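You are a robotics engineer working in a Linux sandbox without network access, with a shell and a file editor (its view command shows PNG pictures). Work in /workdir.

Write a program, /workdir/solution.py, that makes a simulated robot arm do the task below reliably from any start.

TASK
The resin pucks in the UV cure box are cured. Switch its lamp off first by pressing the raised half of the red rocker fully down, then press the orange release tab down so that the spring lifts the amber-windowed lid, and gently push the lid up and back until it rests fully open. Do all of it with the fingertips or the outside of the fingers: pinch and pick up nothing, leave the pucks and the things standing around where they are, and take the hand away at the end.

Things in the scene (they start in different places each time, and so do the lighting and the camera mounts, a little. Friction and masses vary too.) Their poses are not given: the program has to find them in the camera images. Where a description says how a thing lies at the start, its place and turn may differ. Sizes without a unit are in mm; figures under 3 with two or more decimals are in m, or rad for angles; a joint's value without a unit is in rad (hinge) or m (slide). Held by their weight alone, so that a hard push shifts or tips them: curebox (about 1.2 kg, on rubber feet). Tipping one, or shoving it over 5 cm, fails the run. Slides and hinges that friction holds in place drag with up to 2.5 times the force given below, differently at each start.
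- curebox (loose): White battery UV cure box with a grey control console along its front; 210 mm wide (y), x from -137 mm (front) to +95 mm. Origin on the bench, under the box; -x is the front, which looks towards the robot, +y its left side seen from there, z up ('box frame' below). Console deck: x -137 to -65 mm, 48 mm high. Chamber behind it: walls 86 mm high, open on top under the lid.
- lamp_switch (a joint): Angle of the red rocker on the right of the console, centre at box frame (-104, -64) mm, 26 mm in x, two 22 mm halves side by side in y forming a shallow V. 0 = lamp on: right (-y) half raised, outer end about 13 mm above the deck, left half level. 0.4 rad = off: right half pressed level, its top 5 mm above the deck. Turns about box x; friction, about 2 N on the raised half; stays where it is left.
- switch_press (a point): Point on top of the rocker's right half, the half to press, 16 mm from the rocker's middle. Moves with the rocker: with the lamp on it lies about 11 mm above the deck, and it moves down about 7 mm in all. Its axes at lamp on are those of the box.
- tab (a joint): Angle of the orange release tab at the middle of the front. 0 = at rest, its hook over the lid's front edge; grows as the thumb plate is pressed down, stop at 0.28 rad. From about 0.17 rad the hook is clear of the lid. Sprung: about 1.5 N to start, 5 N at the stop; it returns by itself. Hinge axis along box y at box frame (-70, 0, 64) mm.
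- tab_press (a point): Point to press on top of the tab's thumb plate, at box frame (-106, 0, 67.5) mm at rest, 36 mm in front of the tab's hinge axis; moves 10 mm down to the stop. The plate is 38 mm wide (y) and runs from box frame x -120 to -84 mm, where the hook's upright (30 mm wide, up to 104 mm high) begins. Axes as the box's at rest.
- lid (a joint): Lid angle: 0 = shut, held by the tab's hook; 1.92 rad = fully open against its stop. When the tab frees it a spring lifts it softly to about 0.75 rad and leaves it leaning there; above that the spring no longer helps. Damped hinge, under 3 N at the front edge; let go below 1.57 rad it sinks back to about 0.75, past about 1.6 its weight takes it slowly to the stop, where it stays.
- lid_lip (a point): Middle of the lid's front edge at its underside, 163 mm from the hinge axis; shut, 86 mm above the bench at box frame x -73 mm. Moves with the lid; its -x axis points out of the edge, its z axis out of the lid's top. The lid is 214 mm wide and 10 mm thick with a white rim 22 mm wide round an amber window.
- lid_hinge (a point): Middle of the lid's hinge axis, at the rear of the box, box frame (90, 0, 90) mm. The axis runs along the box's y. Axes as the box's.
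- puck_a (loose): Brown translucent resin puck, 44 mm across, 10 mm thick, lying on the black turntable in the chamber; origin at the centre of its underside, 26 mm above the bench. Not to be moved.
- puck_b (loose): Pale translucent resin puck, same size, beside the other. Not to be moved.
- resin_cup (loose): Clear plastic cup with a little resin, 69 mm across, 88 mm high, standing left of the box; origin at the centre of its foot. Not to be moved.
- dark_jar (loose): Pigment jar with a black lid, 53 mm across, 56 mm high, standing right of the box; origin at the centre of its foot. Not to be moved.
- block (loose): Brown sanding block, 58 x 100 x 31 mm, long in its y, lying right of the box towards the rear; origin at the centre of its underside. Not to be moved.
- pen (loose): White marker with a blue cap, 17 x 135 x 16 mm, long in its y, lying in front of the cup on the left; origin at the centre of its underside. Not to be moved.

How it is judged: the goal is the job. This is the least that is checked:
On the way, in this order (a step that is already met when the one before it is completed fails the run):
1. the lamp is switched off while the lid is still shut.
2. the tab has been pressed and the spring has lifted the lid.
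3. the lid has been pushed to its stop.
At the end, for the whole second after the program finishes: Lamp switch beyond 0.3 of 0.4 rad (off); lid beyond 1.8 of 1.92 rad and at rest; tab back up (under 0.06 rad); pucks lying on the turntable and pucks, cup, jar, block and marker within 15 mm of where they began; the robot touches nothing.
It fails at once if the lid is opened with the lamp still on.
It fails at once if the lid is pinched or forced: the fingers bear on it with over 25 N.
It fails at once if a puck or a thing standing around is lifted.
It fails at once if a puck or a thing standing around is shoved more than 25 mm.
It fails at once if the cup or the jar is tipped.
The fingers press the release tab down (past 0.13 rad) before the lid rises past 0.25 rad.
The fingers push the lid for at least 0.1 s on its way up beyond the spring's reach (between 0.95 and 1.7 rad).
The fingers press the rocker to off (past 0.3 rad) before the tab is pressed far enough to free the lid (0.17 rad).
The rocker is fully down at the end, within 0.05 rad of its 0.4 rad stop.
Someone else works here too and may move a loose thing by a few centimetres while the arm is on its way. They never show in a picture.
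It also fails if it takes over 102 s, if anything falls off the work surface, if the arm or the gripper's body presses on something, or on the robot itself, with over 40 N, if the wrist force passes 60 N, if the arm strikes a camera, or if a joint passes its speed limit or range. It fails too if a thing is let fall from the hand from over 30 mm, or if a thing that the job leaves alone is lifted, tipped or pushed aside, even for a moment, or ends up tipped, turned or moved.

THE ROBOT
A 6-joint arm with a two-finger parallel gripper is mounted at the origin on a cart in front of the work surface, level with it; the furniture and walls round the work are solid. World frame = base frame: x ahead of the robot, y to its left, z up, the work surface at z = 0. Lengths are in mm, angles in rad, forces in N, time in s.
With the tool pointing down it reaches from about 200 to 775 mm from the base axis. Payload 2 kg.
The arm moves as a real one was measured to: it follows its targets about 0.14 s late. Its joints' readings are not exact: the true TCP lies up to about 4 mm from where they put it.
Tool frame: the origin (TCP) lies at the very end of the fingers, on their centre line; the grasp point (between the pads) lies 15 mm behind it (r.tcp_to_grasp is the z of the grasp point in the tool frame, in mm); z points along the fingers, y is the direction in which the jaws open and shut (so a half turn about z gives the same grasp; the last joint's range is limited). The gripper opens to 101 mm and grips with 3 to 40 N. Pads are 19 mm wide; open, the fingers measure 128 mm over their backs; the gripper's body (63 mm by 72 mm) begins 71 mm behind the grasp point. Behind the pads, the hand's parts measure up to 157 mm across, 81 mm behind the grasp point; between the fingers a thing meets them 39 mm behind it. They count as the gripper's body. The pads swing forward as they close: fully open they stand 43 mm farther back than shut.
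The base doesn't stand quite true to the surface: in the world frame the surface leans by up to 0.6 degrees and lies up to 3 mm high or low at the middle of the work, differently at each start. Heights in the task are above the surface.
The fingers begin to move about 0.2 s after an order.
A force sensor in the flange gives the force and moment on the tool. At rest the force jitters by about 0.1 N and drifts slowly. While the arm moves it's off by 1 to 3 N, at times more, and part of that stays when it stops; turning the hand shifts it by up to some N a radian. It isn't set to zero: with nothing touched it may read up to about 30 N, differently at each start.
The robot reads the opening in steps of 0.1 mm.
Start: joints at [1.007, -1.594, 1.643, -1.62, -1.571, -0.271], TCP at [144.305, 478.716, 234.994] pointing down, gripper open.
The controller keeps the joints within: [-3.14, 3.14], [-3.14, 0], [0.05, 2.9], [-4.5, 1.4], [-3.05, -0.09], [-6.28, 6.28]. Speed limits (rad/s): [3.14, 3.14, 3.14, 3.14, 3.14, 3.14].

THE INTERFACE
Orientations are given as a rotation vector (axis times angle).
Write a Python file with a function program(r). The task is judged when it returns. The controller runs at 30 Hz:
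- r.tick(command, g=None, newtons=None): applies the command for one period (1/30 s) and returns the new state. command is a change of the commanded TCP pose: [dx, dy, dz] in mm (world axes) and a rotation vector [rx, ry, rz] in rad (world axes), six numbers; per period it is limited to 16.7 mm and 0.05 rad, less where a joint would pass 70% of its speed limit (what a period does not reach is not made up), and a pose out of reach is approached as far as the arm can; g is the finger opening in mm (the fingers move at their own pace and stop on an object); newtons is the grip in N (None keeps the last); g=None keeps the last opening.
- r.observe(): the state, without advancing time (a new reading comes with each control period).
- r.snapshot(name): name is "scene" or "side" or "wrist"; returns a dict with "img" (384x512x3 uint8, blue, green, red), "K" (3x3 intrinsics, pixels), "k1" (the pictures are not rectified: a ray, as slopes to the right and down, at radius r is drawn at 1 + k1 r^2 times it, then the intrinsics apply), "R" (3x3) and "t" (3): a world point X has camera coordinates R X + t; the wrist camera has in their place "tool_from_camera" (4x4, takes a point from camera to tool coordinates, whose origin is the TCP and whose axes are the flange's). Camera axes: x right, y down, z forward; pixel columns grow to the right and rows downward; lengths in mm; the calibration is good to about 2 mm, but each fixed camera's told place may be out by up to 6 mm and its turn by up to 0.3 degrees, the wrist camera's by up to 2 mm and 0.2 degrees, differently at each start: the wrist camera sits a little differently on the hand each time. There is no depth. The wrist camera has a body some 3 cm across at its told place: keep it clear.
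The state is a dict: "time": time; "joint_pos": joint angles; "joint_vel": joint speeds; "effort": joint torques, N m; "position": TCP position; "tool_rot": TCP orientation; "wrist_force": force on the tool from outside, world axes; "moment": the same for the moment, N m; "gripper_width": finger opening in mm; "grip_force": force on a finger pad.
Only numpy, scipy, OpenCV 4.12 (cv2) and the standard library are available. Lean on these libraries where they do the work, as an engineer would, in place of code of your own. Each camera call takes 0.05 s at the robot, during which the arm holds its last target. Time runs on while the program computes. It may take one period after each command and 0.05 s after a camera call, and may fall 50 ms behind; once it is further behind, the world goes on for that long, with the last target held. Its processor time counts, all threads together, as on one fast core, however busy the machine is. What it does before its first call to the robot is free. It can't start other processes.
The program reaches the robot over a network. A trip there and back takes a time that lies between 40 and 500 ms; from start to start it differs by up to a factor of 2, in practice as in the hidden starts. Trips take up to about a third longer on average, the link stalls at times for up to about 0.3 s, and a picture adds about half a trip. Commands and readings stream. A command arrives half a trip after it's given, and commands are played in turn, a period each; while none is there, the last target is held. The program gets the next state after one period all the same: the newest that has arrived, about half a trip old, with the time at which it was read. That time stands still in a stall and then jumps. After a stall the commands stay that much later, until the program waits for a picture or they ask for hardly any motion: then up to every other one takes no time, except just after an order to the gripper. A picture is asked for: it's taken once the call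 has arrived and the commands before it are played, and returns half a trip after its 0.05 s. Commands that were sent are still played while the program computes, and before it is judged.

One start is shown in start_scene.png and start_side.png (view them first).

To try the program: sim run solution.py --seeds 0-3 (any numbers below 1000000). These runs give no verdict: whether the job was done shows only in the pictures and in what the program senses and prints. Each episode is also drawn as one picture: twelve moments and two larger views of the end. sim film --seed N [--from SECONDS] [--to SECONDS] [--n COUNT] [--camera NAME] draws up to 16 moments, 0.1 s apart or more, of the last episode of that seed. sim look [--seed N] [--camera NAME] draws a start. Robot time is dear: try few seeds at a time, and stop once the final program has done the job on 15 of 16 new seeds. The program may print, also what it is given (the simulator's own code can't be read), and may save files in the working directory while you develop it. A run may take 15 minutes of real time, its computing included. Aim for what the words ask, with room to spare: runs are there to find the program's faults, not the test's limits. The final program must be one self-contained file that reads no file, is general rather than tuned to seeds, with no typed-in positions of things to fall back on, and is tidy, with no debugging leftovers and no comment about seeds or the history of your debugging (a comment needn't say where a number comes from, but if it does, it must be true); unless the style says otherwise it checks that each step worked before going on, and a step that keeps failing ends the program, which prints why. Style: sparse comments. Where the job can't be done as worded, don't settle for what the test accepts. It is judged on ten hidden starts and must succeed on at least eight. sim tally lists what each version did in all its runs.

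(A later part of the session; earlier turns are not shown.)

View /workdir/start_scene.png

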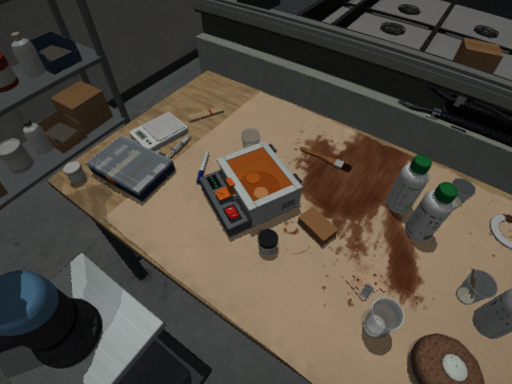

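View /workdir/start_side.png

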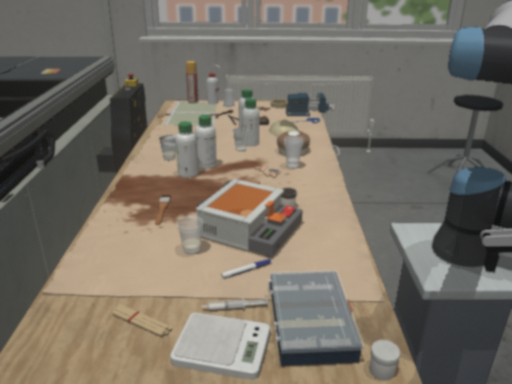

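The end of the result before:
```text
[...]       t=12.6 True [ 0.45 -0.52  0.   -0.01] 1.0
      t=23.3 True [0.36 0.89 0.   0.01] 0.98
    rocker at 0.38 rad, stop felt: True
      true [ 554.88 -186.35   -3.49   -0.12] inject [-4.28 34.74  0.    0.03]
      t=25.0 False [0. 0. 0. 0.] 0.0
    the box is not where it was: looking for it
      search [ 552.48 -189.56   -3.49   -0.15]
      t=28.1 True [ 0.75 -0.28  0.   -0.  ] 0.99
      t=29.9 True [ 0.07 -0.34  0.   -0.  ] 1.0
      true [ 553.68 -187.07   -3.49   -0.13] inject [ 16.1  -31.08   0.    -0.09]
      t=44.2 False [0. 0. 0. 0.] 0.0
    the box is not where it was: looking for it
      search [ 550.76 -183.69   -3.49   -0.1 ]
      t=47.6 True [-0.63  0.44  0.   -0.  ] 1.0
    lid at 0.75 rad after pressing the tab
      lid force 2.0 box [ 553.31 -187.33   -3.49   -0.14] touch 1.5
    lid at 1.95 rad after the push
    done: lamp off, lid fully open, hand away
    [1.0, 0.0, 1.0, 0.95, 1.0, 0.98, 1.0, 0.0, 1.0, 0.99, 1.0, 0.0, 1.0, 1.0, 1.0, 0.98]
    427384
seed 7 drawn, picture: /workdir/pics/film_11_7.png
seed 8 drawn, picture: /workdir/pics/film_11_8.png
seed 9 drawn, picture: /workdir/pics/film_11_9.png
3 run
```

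```bash
cd /workdir; python -c "
import pickle,glob,numpy as np
for j,f in enumerate(sorted(glob.glob('dev/s_*.pkl'))):
  D,L=pickle.load(open(f,'rb')); print(f,L[:,10:].min(0).round(2),L[:,10:].max(0).round(2),L[L[:,12].argmax(),0])
"; sim film --seed 8 --from 33 --to 60 --n 12 --camera side
```

```text
dev/s_427384.pkl [-0.89 -2.14  1.62 -2.56 -1.57 -3.8 ] [ 1.01 -1.44  2.46 -1.56 -1.17 -0.27] 47.825
dev/s_438776.pkl [-0.76 -2.02  1.62 -2.7  -1.62 -3.49] [ 1.01 -1.46  2.44 -1.57 -1.43 -0.27] 52.95
dev/s_443906.pkl [-1.18 -2.43  1.64 -2.45 -1.57 -4.11] [ 1.01 -1.56  2.51 -1.53 -1.06 -0.27] 48.75
picture: /workdir/pics/part_0_8.png
```

View /workdir/pics/part_0_8.png

```bash
cd /workdir; sim run solution.py --seeds 100-107
```

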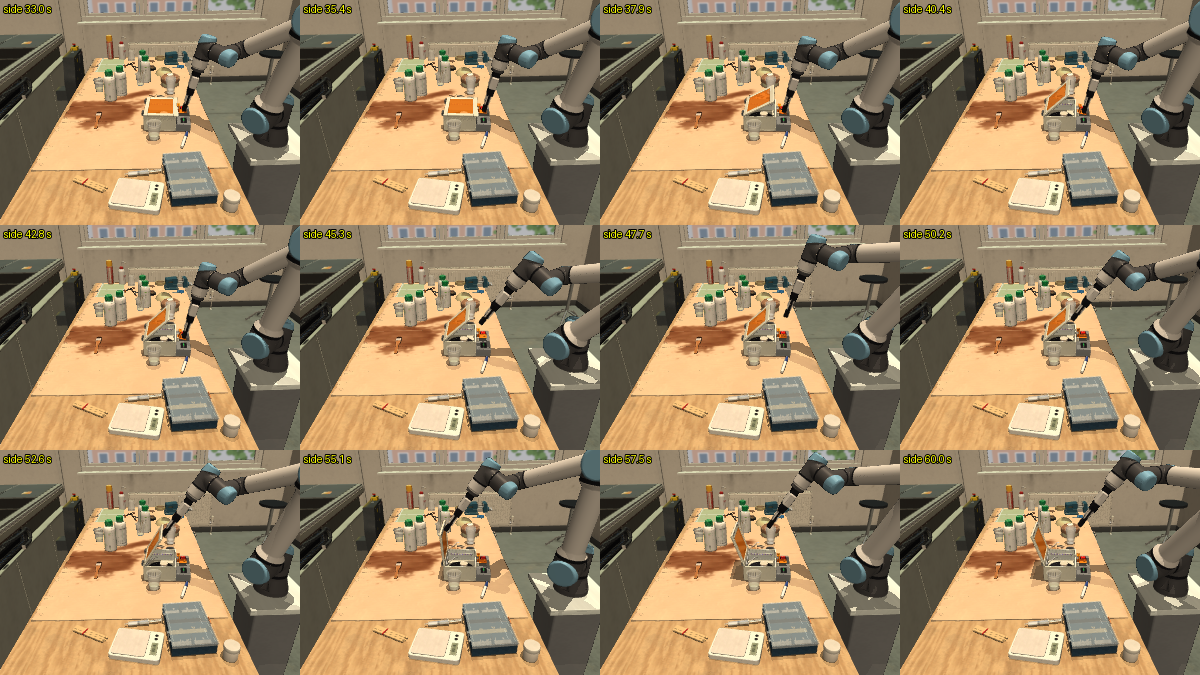

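```text
seed 100: ran (42.45 s)
  peaks (forces smoothed over 0.04 s; joint_speed as a share of its limit): {'wrist_N': 18.2, 'joint_speed': 0.49}
  printed:
    rocker at 0.40 rad, stop felt: True
    lid at 0.75 rad after pressing the tab
    lid at 1.94 rad after the push
    done: lamp off, lid fully open, hand away
seed 101: ran (53.67 s)
  peaks (forces smoothed over 0.04 s; joint_speed as a share of its limit): {'wrist_N': 17.2, 'joint_speed': 0.53}
  printed:
    rocker at 0.40 rad, stop felt: True
    lid at 0.73 rad after pressing the tab
    lid at 1.95 rad after the push
    done: lamp off, lid fully open, hand away
seed 102: ran (43.7 s)
  peaks (forces smoothed over 0.04 s; joint_speed as a share of its limit): {'wrist_N': 17.07, 'joint_speed': 0.49}
  printed:
    rocker at 0.37 rad, stop felt: True
    lid at 0.74 rad after pressing the tab
    lid at 1.95 rad after the push
    done: lamp off, lid fully open, hand away
seed 103: ran (45.56 s, 0.05 s of it while the program computed)
  peaks (forces smoothed over 0.04 s; joint_speed as a share of its limit): {'wrist_N': 16.09, 'joint_speed': 0.53}
  printed:
    rocker at 0.40 rad, stop felt: True
    lid at 0.73 rad after pressing the tab
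    lid at 1.95 rad after the push
    done: lamp off, lid fully open, hand away
seed 104: ran (42.79 s)
  peaks (forces smoothed over 0.04 s; joint_speed as a share of its limit): {'wrist_N': 19.28, 'joint_speed': 0.53}
  printed:
    rocker at 0.38 rad, stop felt: True
    lid at 0.75 rad after pressing the tab
    lid at 1.95 rad after the push
    done: lamp off, lid fully open, hand away
seed 105: ran (43.98 s, 0.05 s of it while the program computed)
  peaks (forces smoothed over 0.04 s; joint_speed as a share of its limit): {'wrist_N': 16.46, 'joint_speed': 0.52}
  printed:
    rocker at 0.39 rad, stop felt: True
    lid at 0.75 rad after pressing the tab
    lid at 1.96 rad after the push
    done: lamp off, lid fully open, hand away
seed 106: ran (44.81 s, 0.05 s of it while the program computed)
  peaks (forces smoothed over 0.04 s; joint_speed as a share of its limit): {'wrist_N': 19.17, 'joint_speed': 0.56}
  printed:
    rocker at 0.42 rad, stop felt: True
    lid at 0.74 rad after pressing the tab
    lid at 1.95 rad after the push
    done: lamp off, lid fully open, hand away
seed 107: ran (44.09 s)
  peaks (forces smoothed over 0.04 s; joint_speed as a share of its limit): {'wrist_N': 20.32, 'joint_speed': 0.56}
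  printed:
    rocker at 0.38 rad, stop felt: True
    lid at 0.74 rad after pressing the tab
    lid at 1.96 rad after the push
    done: lamp off, lid fully open, hand away
seed 100 drawn, picture: /workdir/pics/film_19_100.png
seed 101 drawn, picture: /workdir/pics/film_19_101.png
seed 102 drawn, picture: /workdir/pics/film_19_102.png
seed 103 drawn, picture: /workdir/pics/film_19_103.png
seed 104 drawn, picture: /workdir/pics/film_19_104.png
seed 105 drawn, picture: /workdir/pics/film_19_105.png
seed 106 drawn, picture: /workdir/pics/film_19_106.png
seed 107 drawn, picture: /workdir/pics/film_19_107.png
8 run
```

```bash
cd /workdir; sim run solution.py --seeds 108-115 | grep -v drawn; python -c "
import cv2,numpy as np,glob
for h,rg in enumerate((range(100,108),range(108,116))):
  T=[]
  for s in rg:
    im=cv2.imread(glob.glob('pics/film_*_%d.png'%s)[0])
    z=lambda a:cv2.resize(a,(400,300),interpolation=cv2.INTER_CUBIC)
    t=np.hstack([z(im[70:175,80:220]),z(im[520:625,980:1120]),z(im[675:,:600])[:,70:330]]); cv2.putText(t,str(s),(5,25),0,.8,(255,255,0),2); T.append(t)
  cv2.imwrite('dev/e%d.png'%h,np.vstack([np.hstack(T[i:i+2]) for i in range(0,8,2)]))
"
```

View /workdir/dev/e0.png

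View /workdir/dev/e1.png

```text
seed 108: ran (48.89 s)
  peaks (forces smoothed over 0.04 s; joint_speed as a share of its limit): {'wrist_N': 17.69, 'joint_speed': 0.51}
  printed:
    rocker at 0.40 rad, stop felt: True
    lid at 0.73 rad after pressing the tab
    lid at 1.95 rad after the push
    done: lamp off, lid fully open, hand away
seed 109: ran (51.17 s)
  peaks (forces smoothed over 0.04 s; joint_speed as a share of its limit): {'wrist_N': 16.67, 'joint_speed': 0.5}
  printed:
    rocker at 0.38 rad, stop felt: True
    lid at 0.73 rad after pressing the tab
    lid at 1.97 rad after the push
    done: lamp off, lid fully open, hand away
seed 110: ran (51.33 s, 0.1 s of it while the program computed)
  peaks (forces smoothed over 0.04 s; joint_speed as a share of its limit): {'wrist_N': 17.97, 'joint_speed': 0.55}
  printed:
    rocker at 0.38 rad, stop felt: True
    lid at 0.73 rad after pressing the tab
    lid at 1.96 rad after the push
    done: lamp off, lid fully open, hand away
seed 111: ran (43.53 s)
  peaks (forces smoothed over 0.04 s; joint_speed as a share of its limit): {'wrist_N': 16.57, 'joint_speed': 0.57}
  printed:
    rocker at 0.40 rad, stop felt: True
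    lid at 0.74 rad after pressing the tab
    lid at 1.93 rad after the push
    done: lamp off, lid fully open, hand away
seed 112: ran (51.41 s, 0.05 s of it while the program computed)
  peaks (forces smoothed over 0.04 s; joint_speed as a share of its limit): {'wrist_N': 19.11, 'joint_speed': 0.5}
  printed:
    rocker at 0.39 rad, stop felt: True
    lid at 0.73 rad after pressing the tab
    lid at 1.95 rad after the push
    done: lamp off, lid fully open, hand away
seed 113: ran (43.98 s, 0.15 s of it while the program computed)
  peaks (forces smoothed over 0.04 s; joint_speed as a share of its limit): {'wrist_N': 18.32, 'joint_speed': 0.58}
  printed:
    rocker at 0.37 rad, stop felt: True
    lid at 0.74 rad after pressing the tab
    lid at 1.96 rad after the push
    done: lamp off, lid fully open, hand away
seed 114: ran (49.33 s)
  peaks (forces smoothed over 0.04 s; joint_speed as a share of its limit): {'wrist_N': 20.41, 'joint_speed': 0.54}
  printed:
    rocker at 0.39 rad, stop felt: True
    lid at 0.74 rad after pressing the tab
    lid at 1.96 rad after the push
    done: lamp off, lid fully open, hand away
seed 115: ran (44.63 s, 0.1 s of it while the program computed)
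  peaks (forces smoothed over 0.04 s; joint_speed as a share of its limit): {'wrist_N': 13.99, 'joint_speed': 0.54}
  printed:
    rocker at 0.38 rad, stop felt: True
    lid at 0.74 rad after pressing the tab
    lid at 1.94 rad after the push
    done: lamp off, lid fully open, hand away
8 run
```

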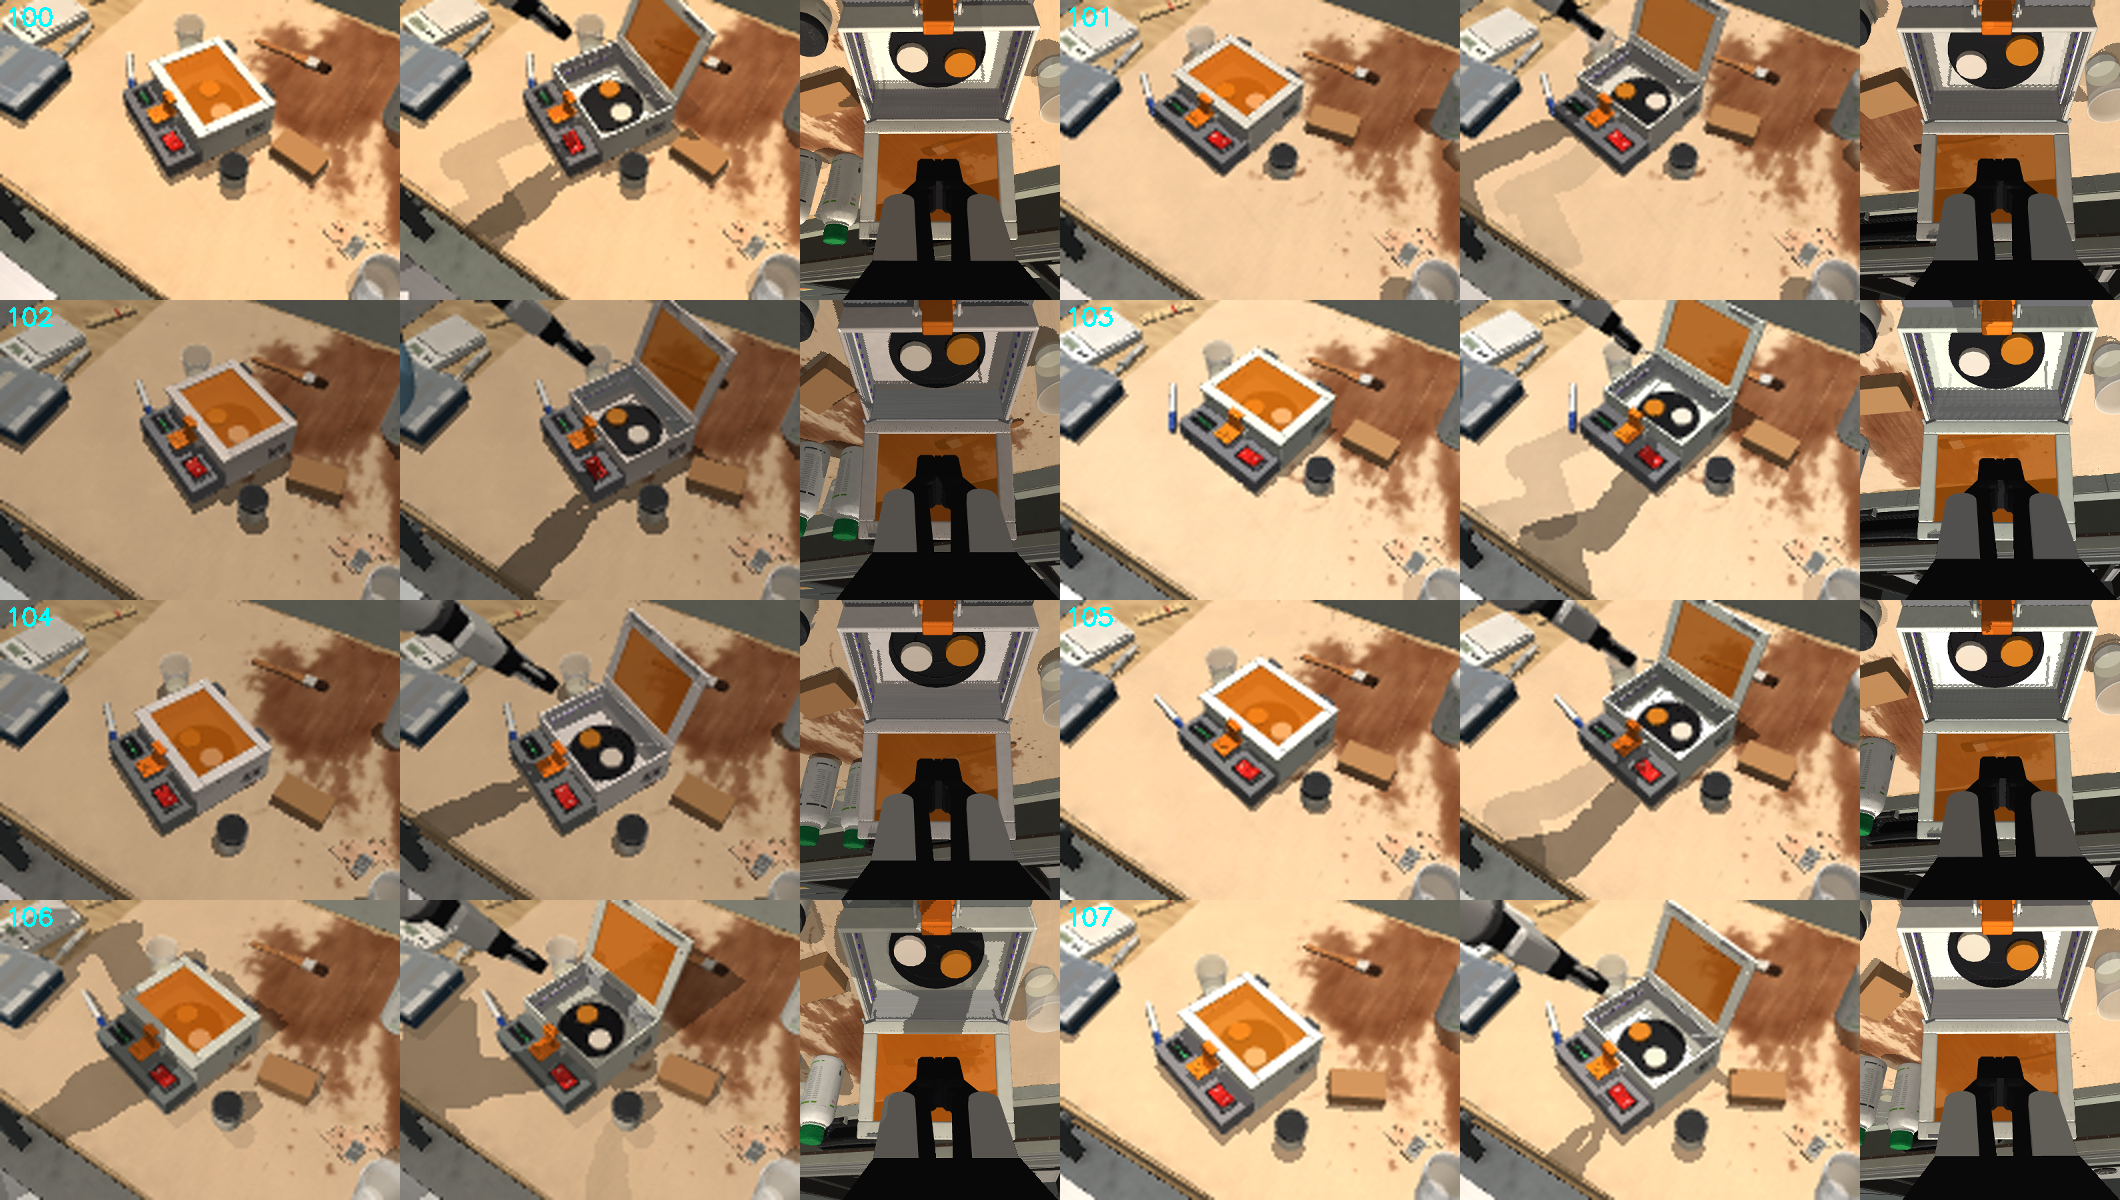

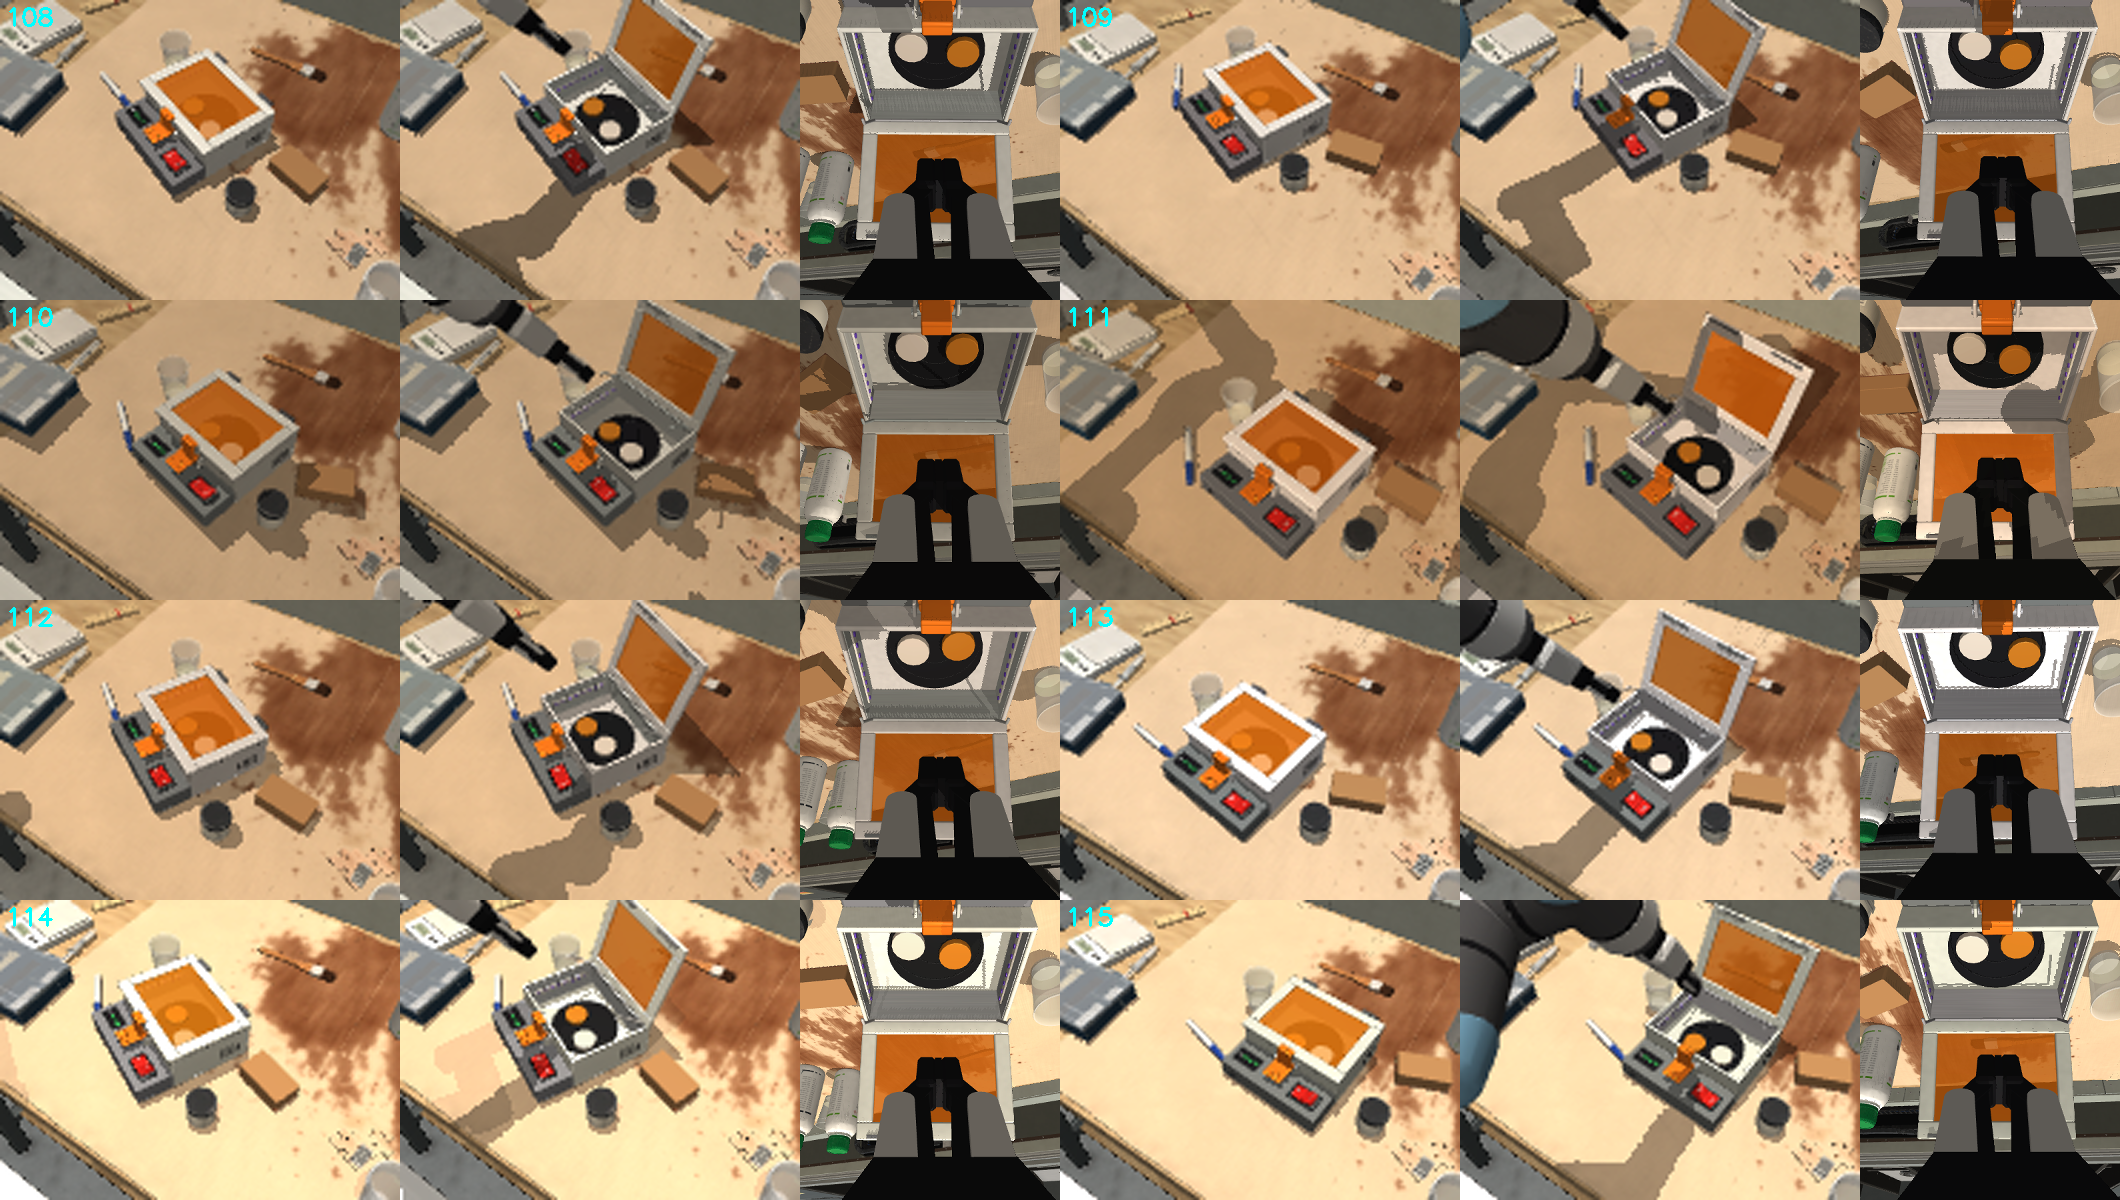

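```bash
cd /workdir; sim tally; grep -n -i -E "seed|debug|open\(|pickle|#" solution.py; sed -n '/^class Job/,$p' solution.py | head -130
```

```text
version 1, dev/probe.py: 1 runs, on seeds 0; peak wrist force 0 N, highest fall 0 mm, largest shift of a thing to be left alone 0 mm
version 2, dev/probe.py: 2 runs, on seeds 0-1; peak wrist force 2 N, highest fall 0 mm, largest shift of a thing to be left alone 0 mm
version 3, dev/probe.py: 1 runs, on seeds 2; peak wrist force 18 N, highest fall 0 mm, largest shift of a thing to be left alone 0 mm
version 4, dev/dbg.py: 4 runs, on seeds 3-6; peak wrist force 21 N, highest fall 0 mm, largest shift of a thing to be left alone 0 mm
version 5, dev/dbg.py: 3 runs, on seeds 7-9; peak wrist force 18 N, highest fall 0 mm, largest shift of a thing to be left alone 0 mm
version 6, solution.py as it stands: 16 runs, on seeds 100-115; peak wrist force 20 N, highest fall 0 mm, largest shift of a thing to be left alone 0 mm
15:# Box frame, mm and rad.
25:# Hand poses in the box frame: TCP, and how far the fingers point towards the box's rear.
44:# ---- Geometry ----
96:# ---- Vision ----
154:        # Shadows change the warmth but hardly the purity.
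230:# ---- Motion ----
294:# ---- The job ----
395:                # The raised end swings outwards as it goes down.
class Job:
    def __init__(self, robot):
        self.robot = robot
        self.arm = Arm(robot)
        self.box = None
        self.rocker = 0.0
        self.lid_shut = True
        self.touch_offset = np.zeros(3)

    def landmarks(self):
        edges = [tab_edges()]
        if np.isfinite(self.rocker):
            edges.append(rocker_edges(self.rocker))
        if self.lid_shut:
            edges.append(window_edges())
        return np.concatenate(edges)

    def go(self, point, tilt, **speeds):
        self.arm.move(*hand_pose(self.box, point, tilt), **speeds)

    def locate(self):
        """Find the box with a fixed camera, then measure it from above between the open fingers."""
        edges = np.concatenate([tab_edges(), window_edges()])
        for camera in ("scene", "side", "scene"):
            self.box = search_box(View(self.robot.snapshot(camera)), edges, 0.0)
            if self.box is not None:
                break
        else:
            raise Failure("the fixed cameras do not show the cure box")
        for _ in range(ATTEMPTS):
            self.go(*SURVEY, speed=220.0)
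            view = self.arm.look()
            guess = search_box(view, edges, 0.0)
            if guess is None:
                self.box = np.append(to_world(self.box, (-30, 0, 30)), self.box[3])
                continue
            box = fit_box(view, edges, guess, free_height=True)
            if box is not None and abs(box[2]) < 12:
                self.box = box
                return
            self.box = guess
        raise Failure("the wrist camera cannot measure the cure box")

    def track(self, view):
        """Update the box pose from a picture; False if the box is not where it was."""
        box = fit_box(view, self.landmarks(), self.box)
        if box is None:
            return False
        shift = np.linalg.norm(to_world(box, (ROCKER, TAB)) - to_world(self.box, (ROCKER, TAB)), axis=1)
        if shift.max() > 5 or abs(box[3] - self.box[3]) > 0.05:
            return False
        self.box = box
        return True

    def find_again(self):
        print("the box is not where it was: looking for it")
        self.arm.move(self.arm.position + (0, 0, 30), self.arm.rotation)
        for back in (0, 30, 60):
            self.go((-140 - back, 0, 190 + back), TAB_TILT)
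            view = self.arm.look()
            guess = search_box(view, self.landmarks(), self.box[2])
            box = None if guess is None else fit_box(view, self.landmarks(), guess)
            if box is not None:
                self.box = box
                return
        raise Failure("lost sight of the cure box")

    def station(self, point, tilt):
        """Go to a pose clear of the box and return a picture that confirms the box's place."""
        for _ in range(ATTEMPTS):
            self.go(point, tilt)
            view = self.arm.look()
            if self.track(view):
                return view
            self.find_again()
        raise Failure("cannot confirm where the cure box is")

    def descend(self, point, tilt):
        """Go down to just above a control; True if it is still under the fingertips."""
        self.go(point, tilt, speed=60.0)
        before = self.box
        in_place = self.track(self.arm.look())
        self.box = before
        return in_place

    def shut_fingers(self):
        self.arm.opening = 0.0
        self.go(*OVER_ROCKER)
        for _ in range(40):
            if self.arm.state["gripper_width"] < 2:
                return
            self.arm.hold(0.1)
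        raise Failure("the fingers do not shut")

    def switch_lamp_off(self):
        self.station(*OVER_ROCKER)
        for attempt in range(ATTEMPTS):
            stopped = False
            if self.descend(ROCKER + (0, -14.5, 15), 0.0):
                # The raised end swings outwards as it goes down.
                direction = to_world((0, 0, 0, self.box[3]), (0, -0.25, -1))
                stopped = self.arm.press(direction, 21, PRESS_FORCE + 4 * attempt)
            offset = self.arm.state["position"][2] - to_world(self.box, ROCKER)[2]
            self.arm.move(self.arm.position + (0, 0, 10), self.arm.rotation, speed=40.0)
            self.rocker = np.nan
            angle = rocker_angle(self.station(*OVER_ROCKER), self.box)
            self.rocker = np.clip(angle, 0, ROCKER_STOP)
            print(f"rocker at {angle:.2f} rad, stop felt: {stopped}")
            if stopped and abs(offset) < 8 and angle > ROCKER_STOP - 0.07:
                self.touch_offset[2] = offset
                return
        raise Failure("the rocker does not go fully down")

    def release_lid(self):
        """Returns the angle to which the spring has lifted the lid."""
        above_plate = TAB + self.touch_offset + (0, 0, PAD_HALF_WIDTH * np.sin(TAB_TILT) + 4)
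        for attempt in range(ATTEMPTS):
            self.station(*OVER_TAB)
            if not self.descend(above_plate, TAB_TILT):
                continue
            self.arm.press(np.array([0.0, 0.0, -1.0]), 19, PRESS_FORCE - 2 + 3 * attempt)
            self.arm.hold(1.0)
            self.lid_shut = False
            self.go(above_plate, TAB_TILT, speed=25.0)
            self.go(*OVER_TAB)
            angle = lid_angle(self.station(*BEFORE_LID), self.box)
            if not angle > LID_LIFTED:
                self.arm.hold(1.5)
                angle = lid_angle(self.station(*BEFORE_LID), self.box)
            print(f"lid at {angle:.2f} rad after pressing the tab")
```

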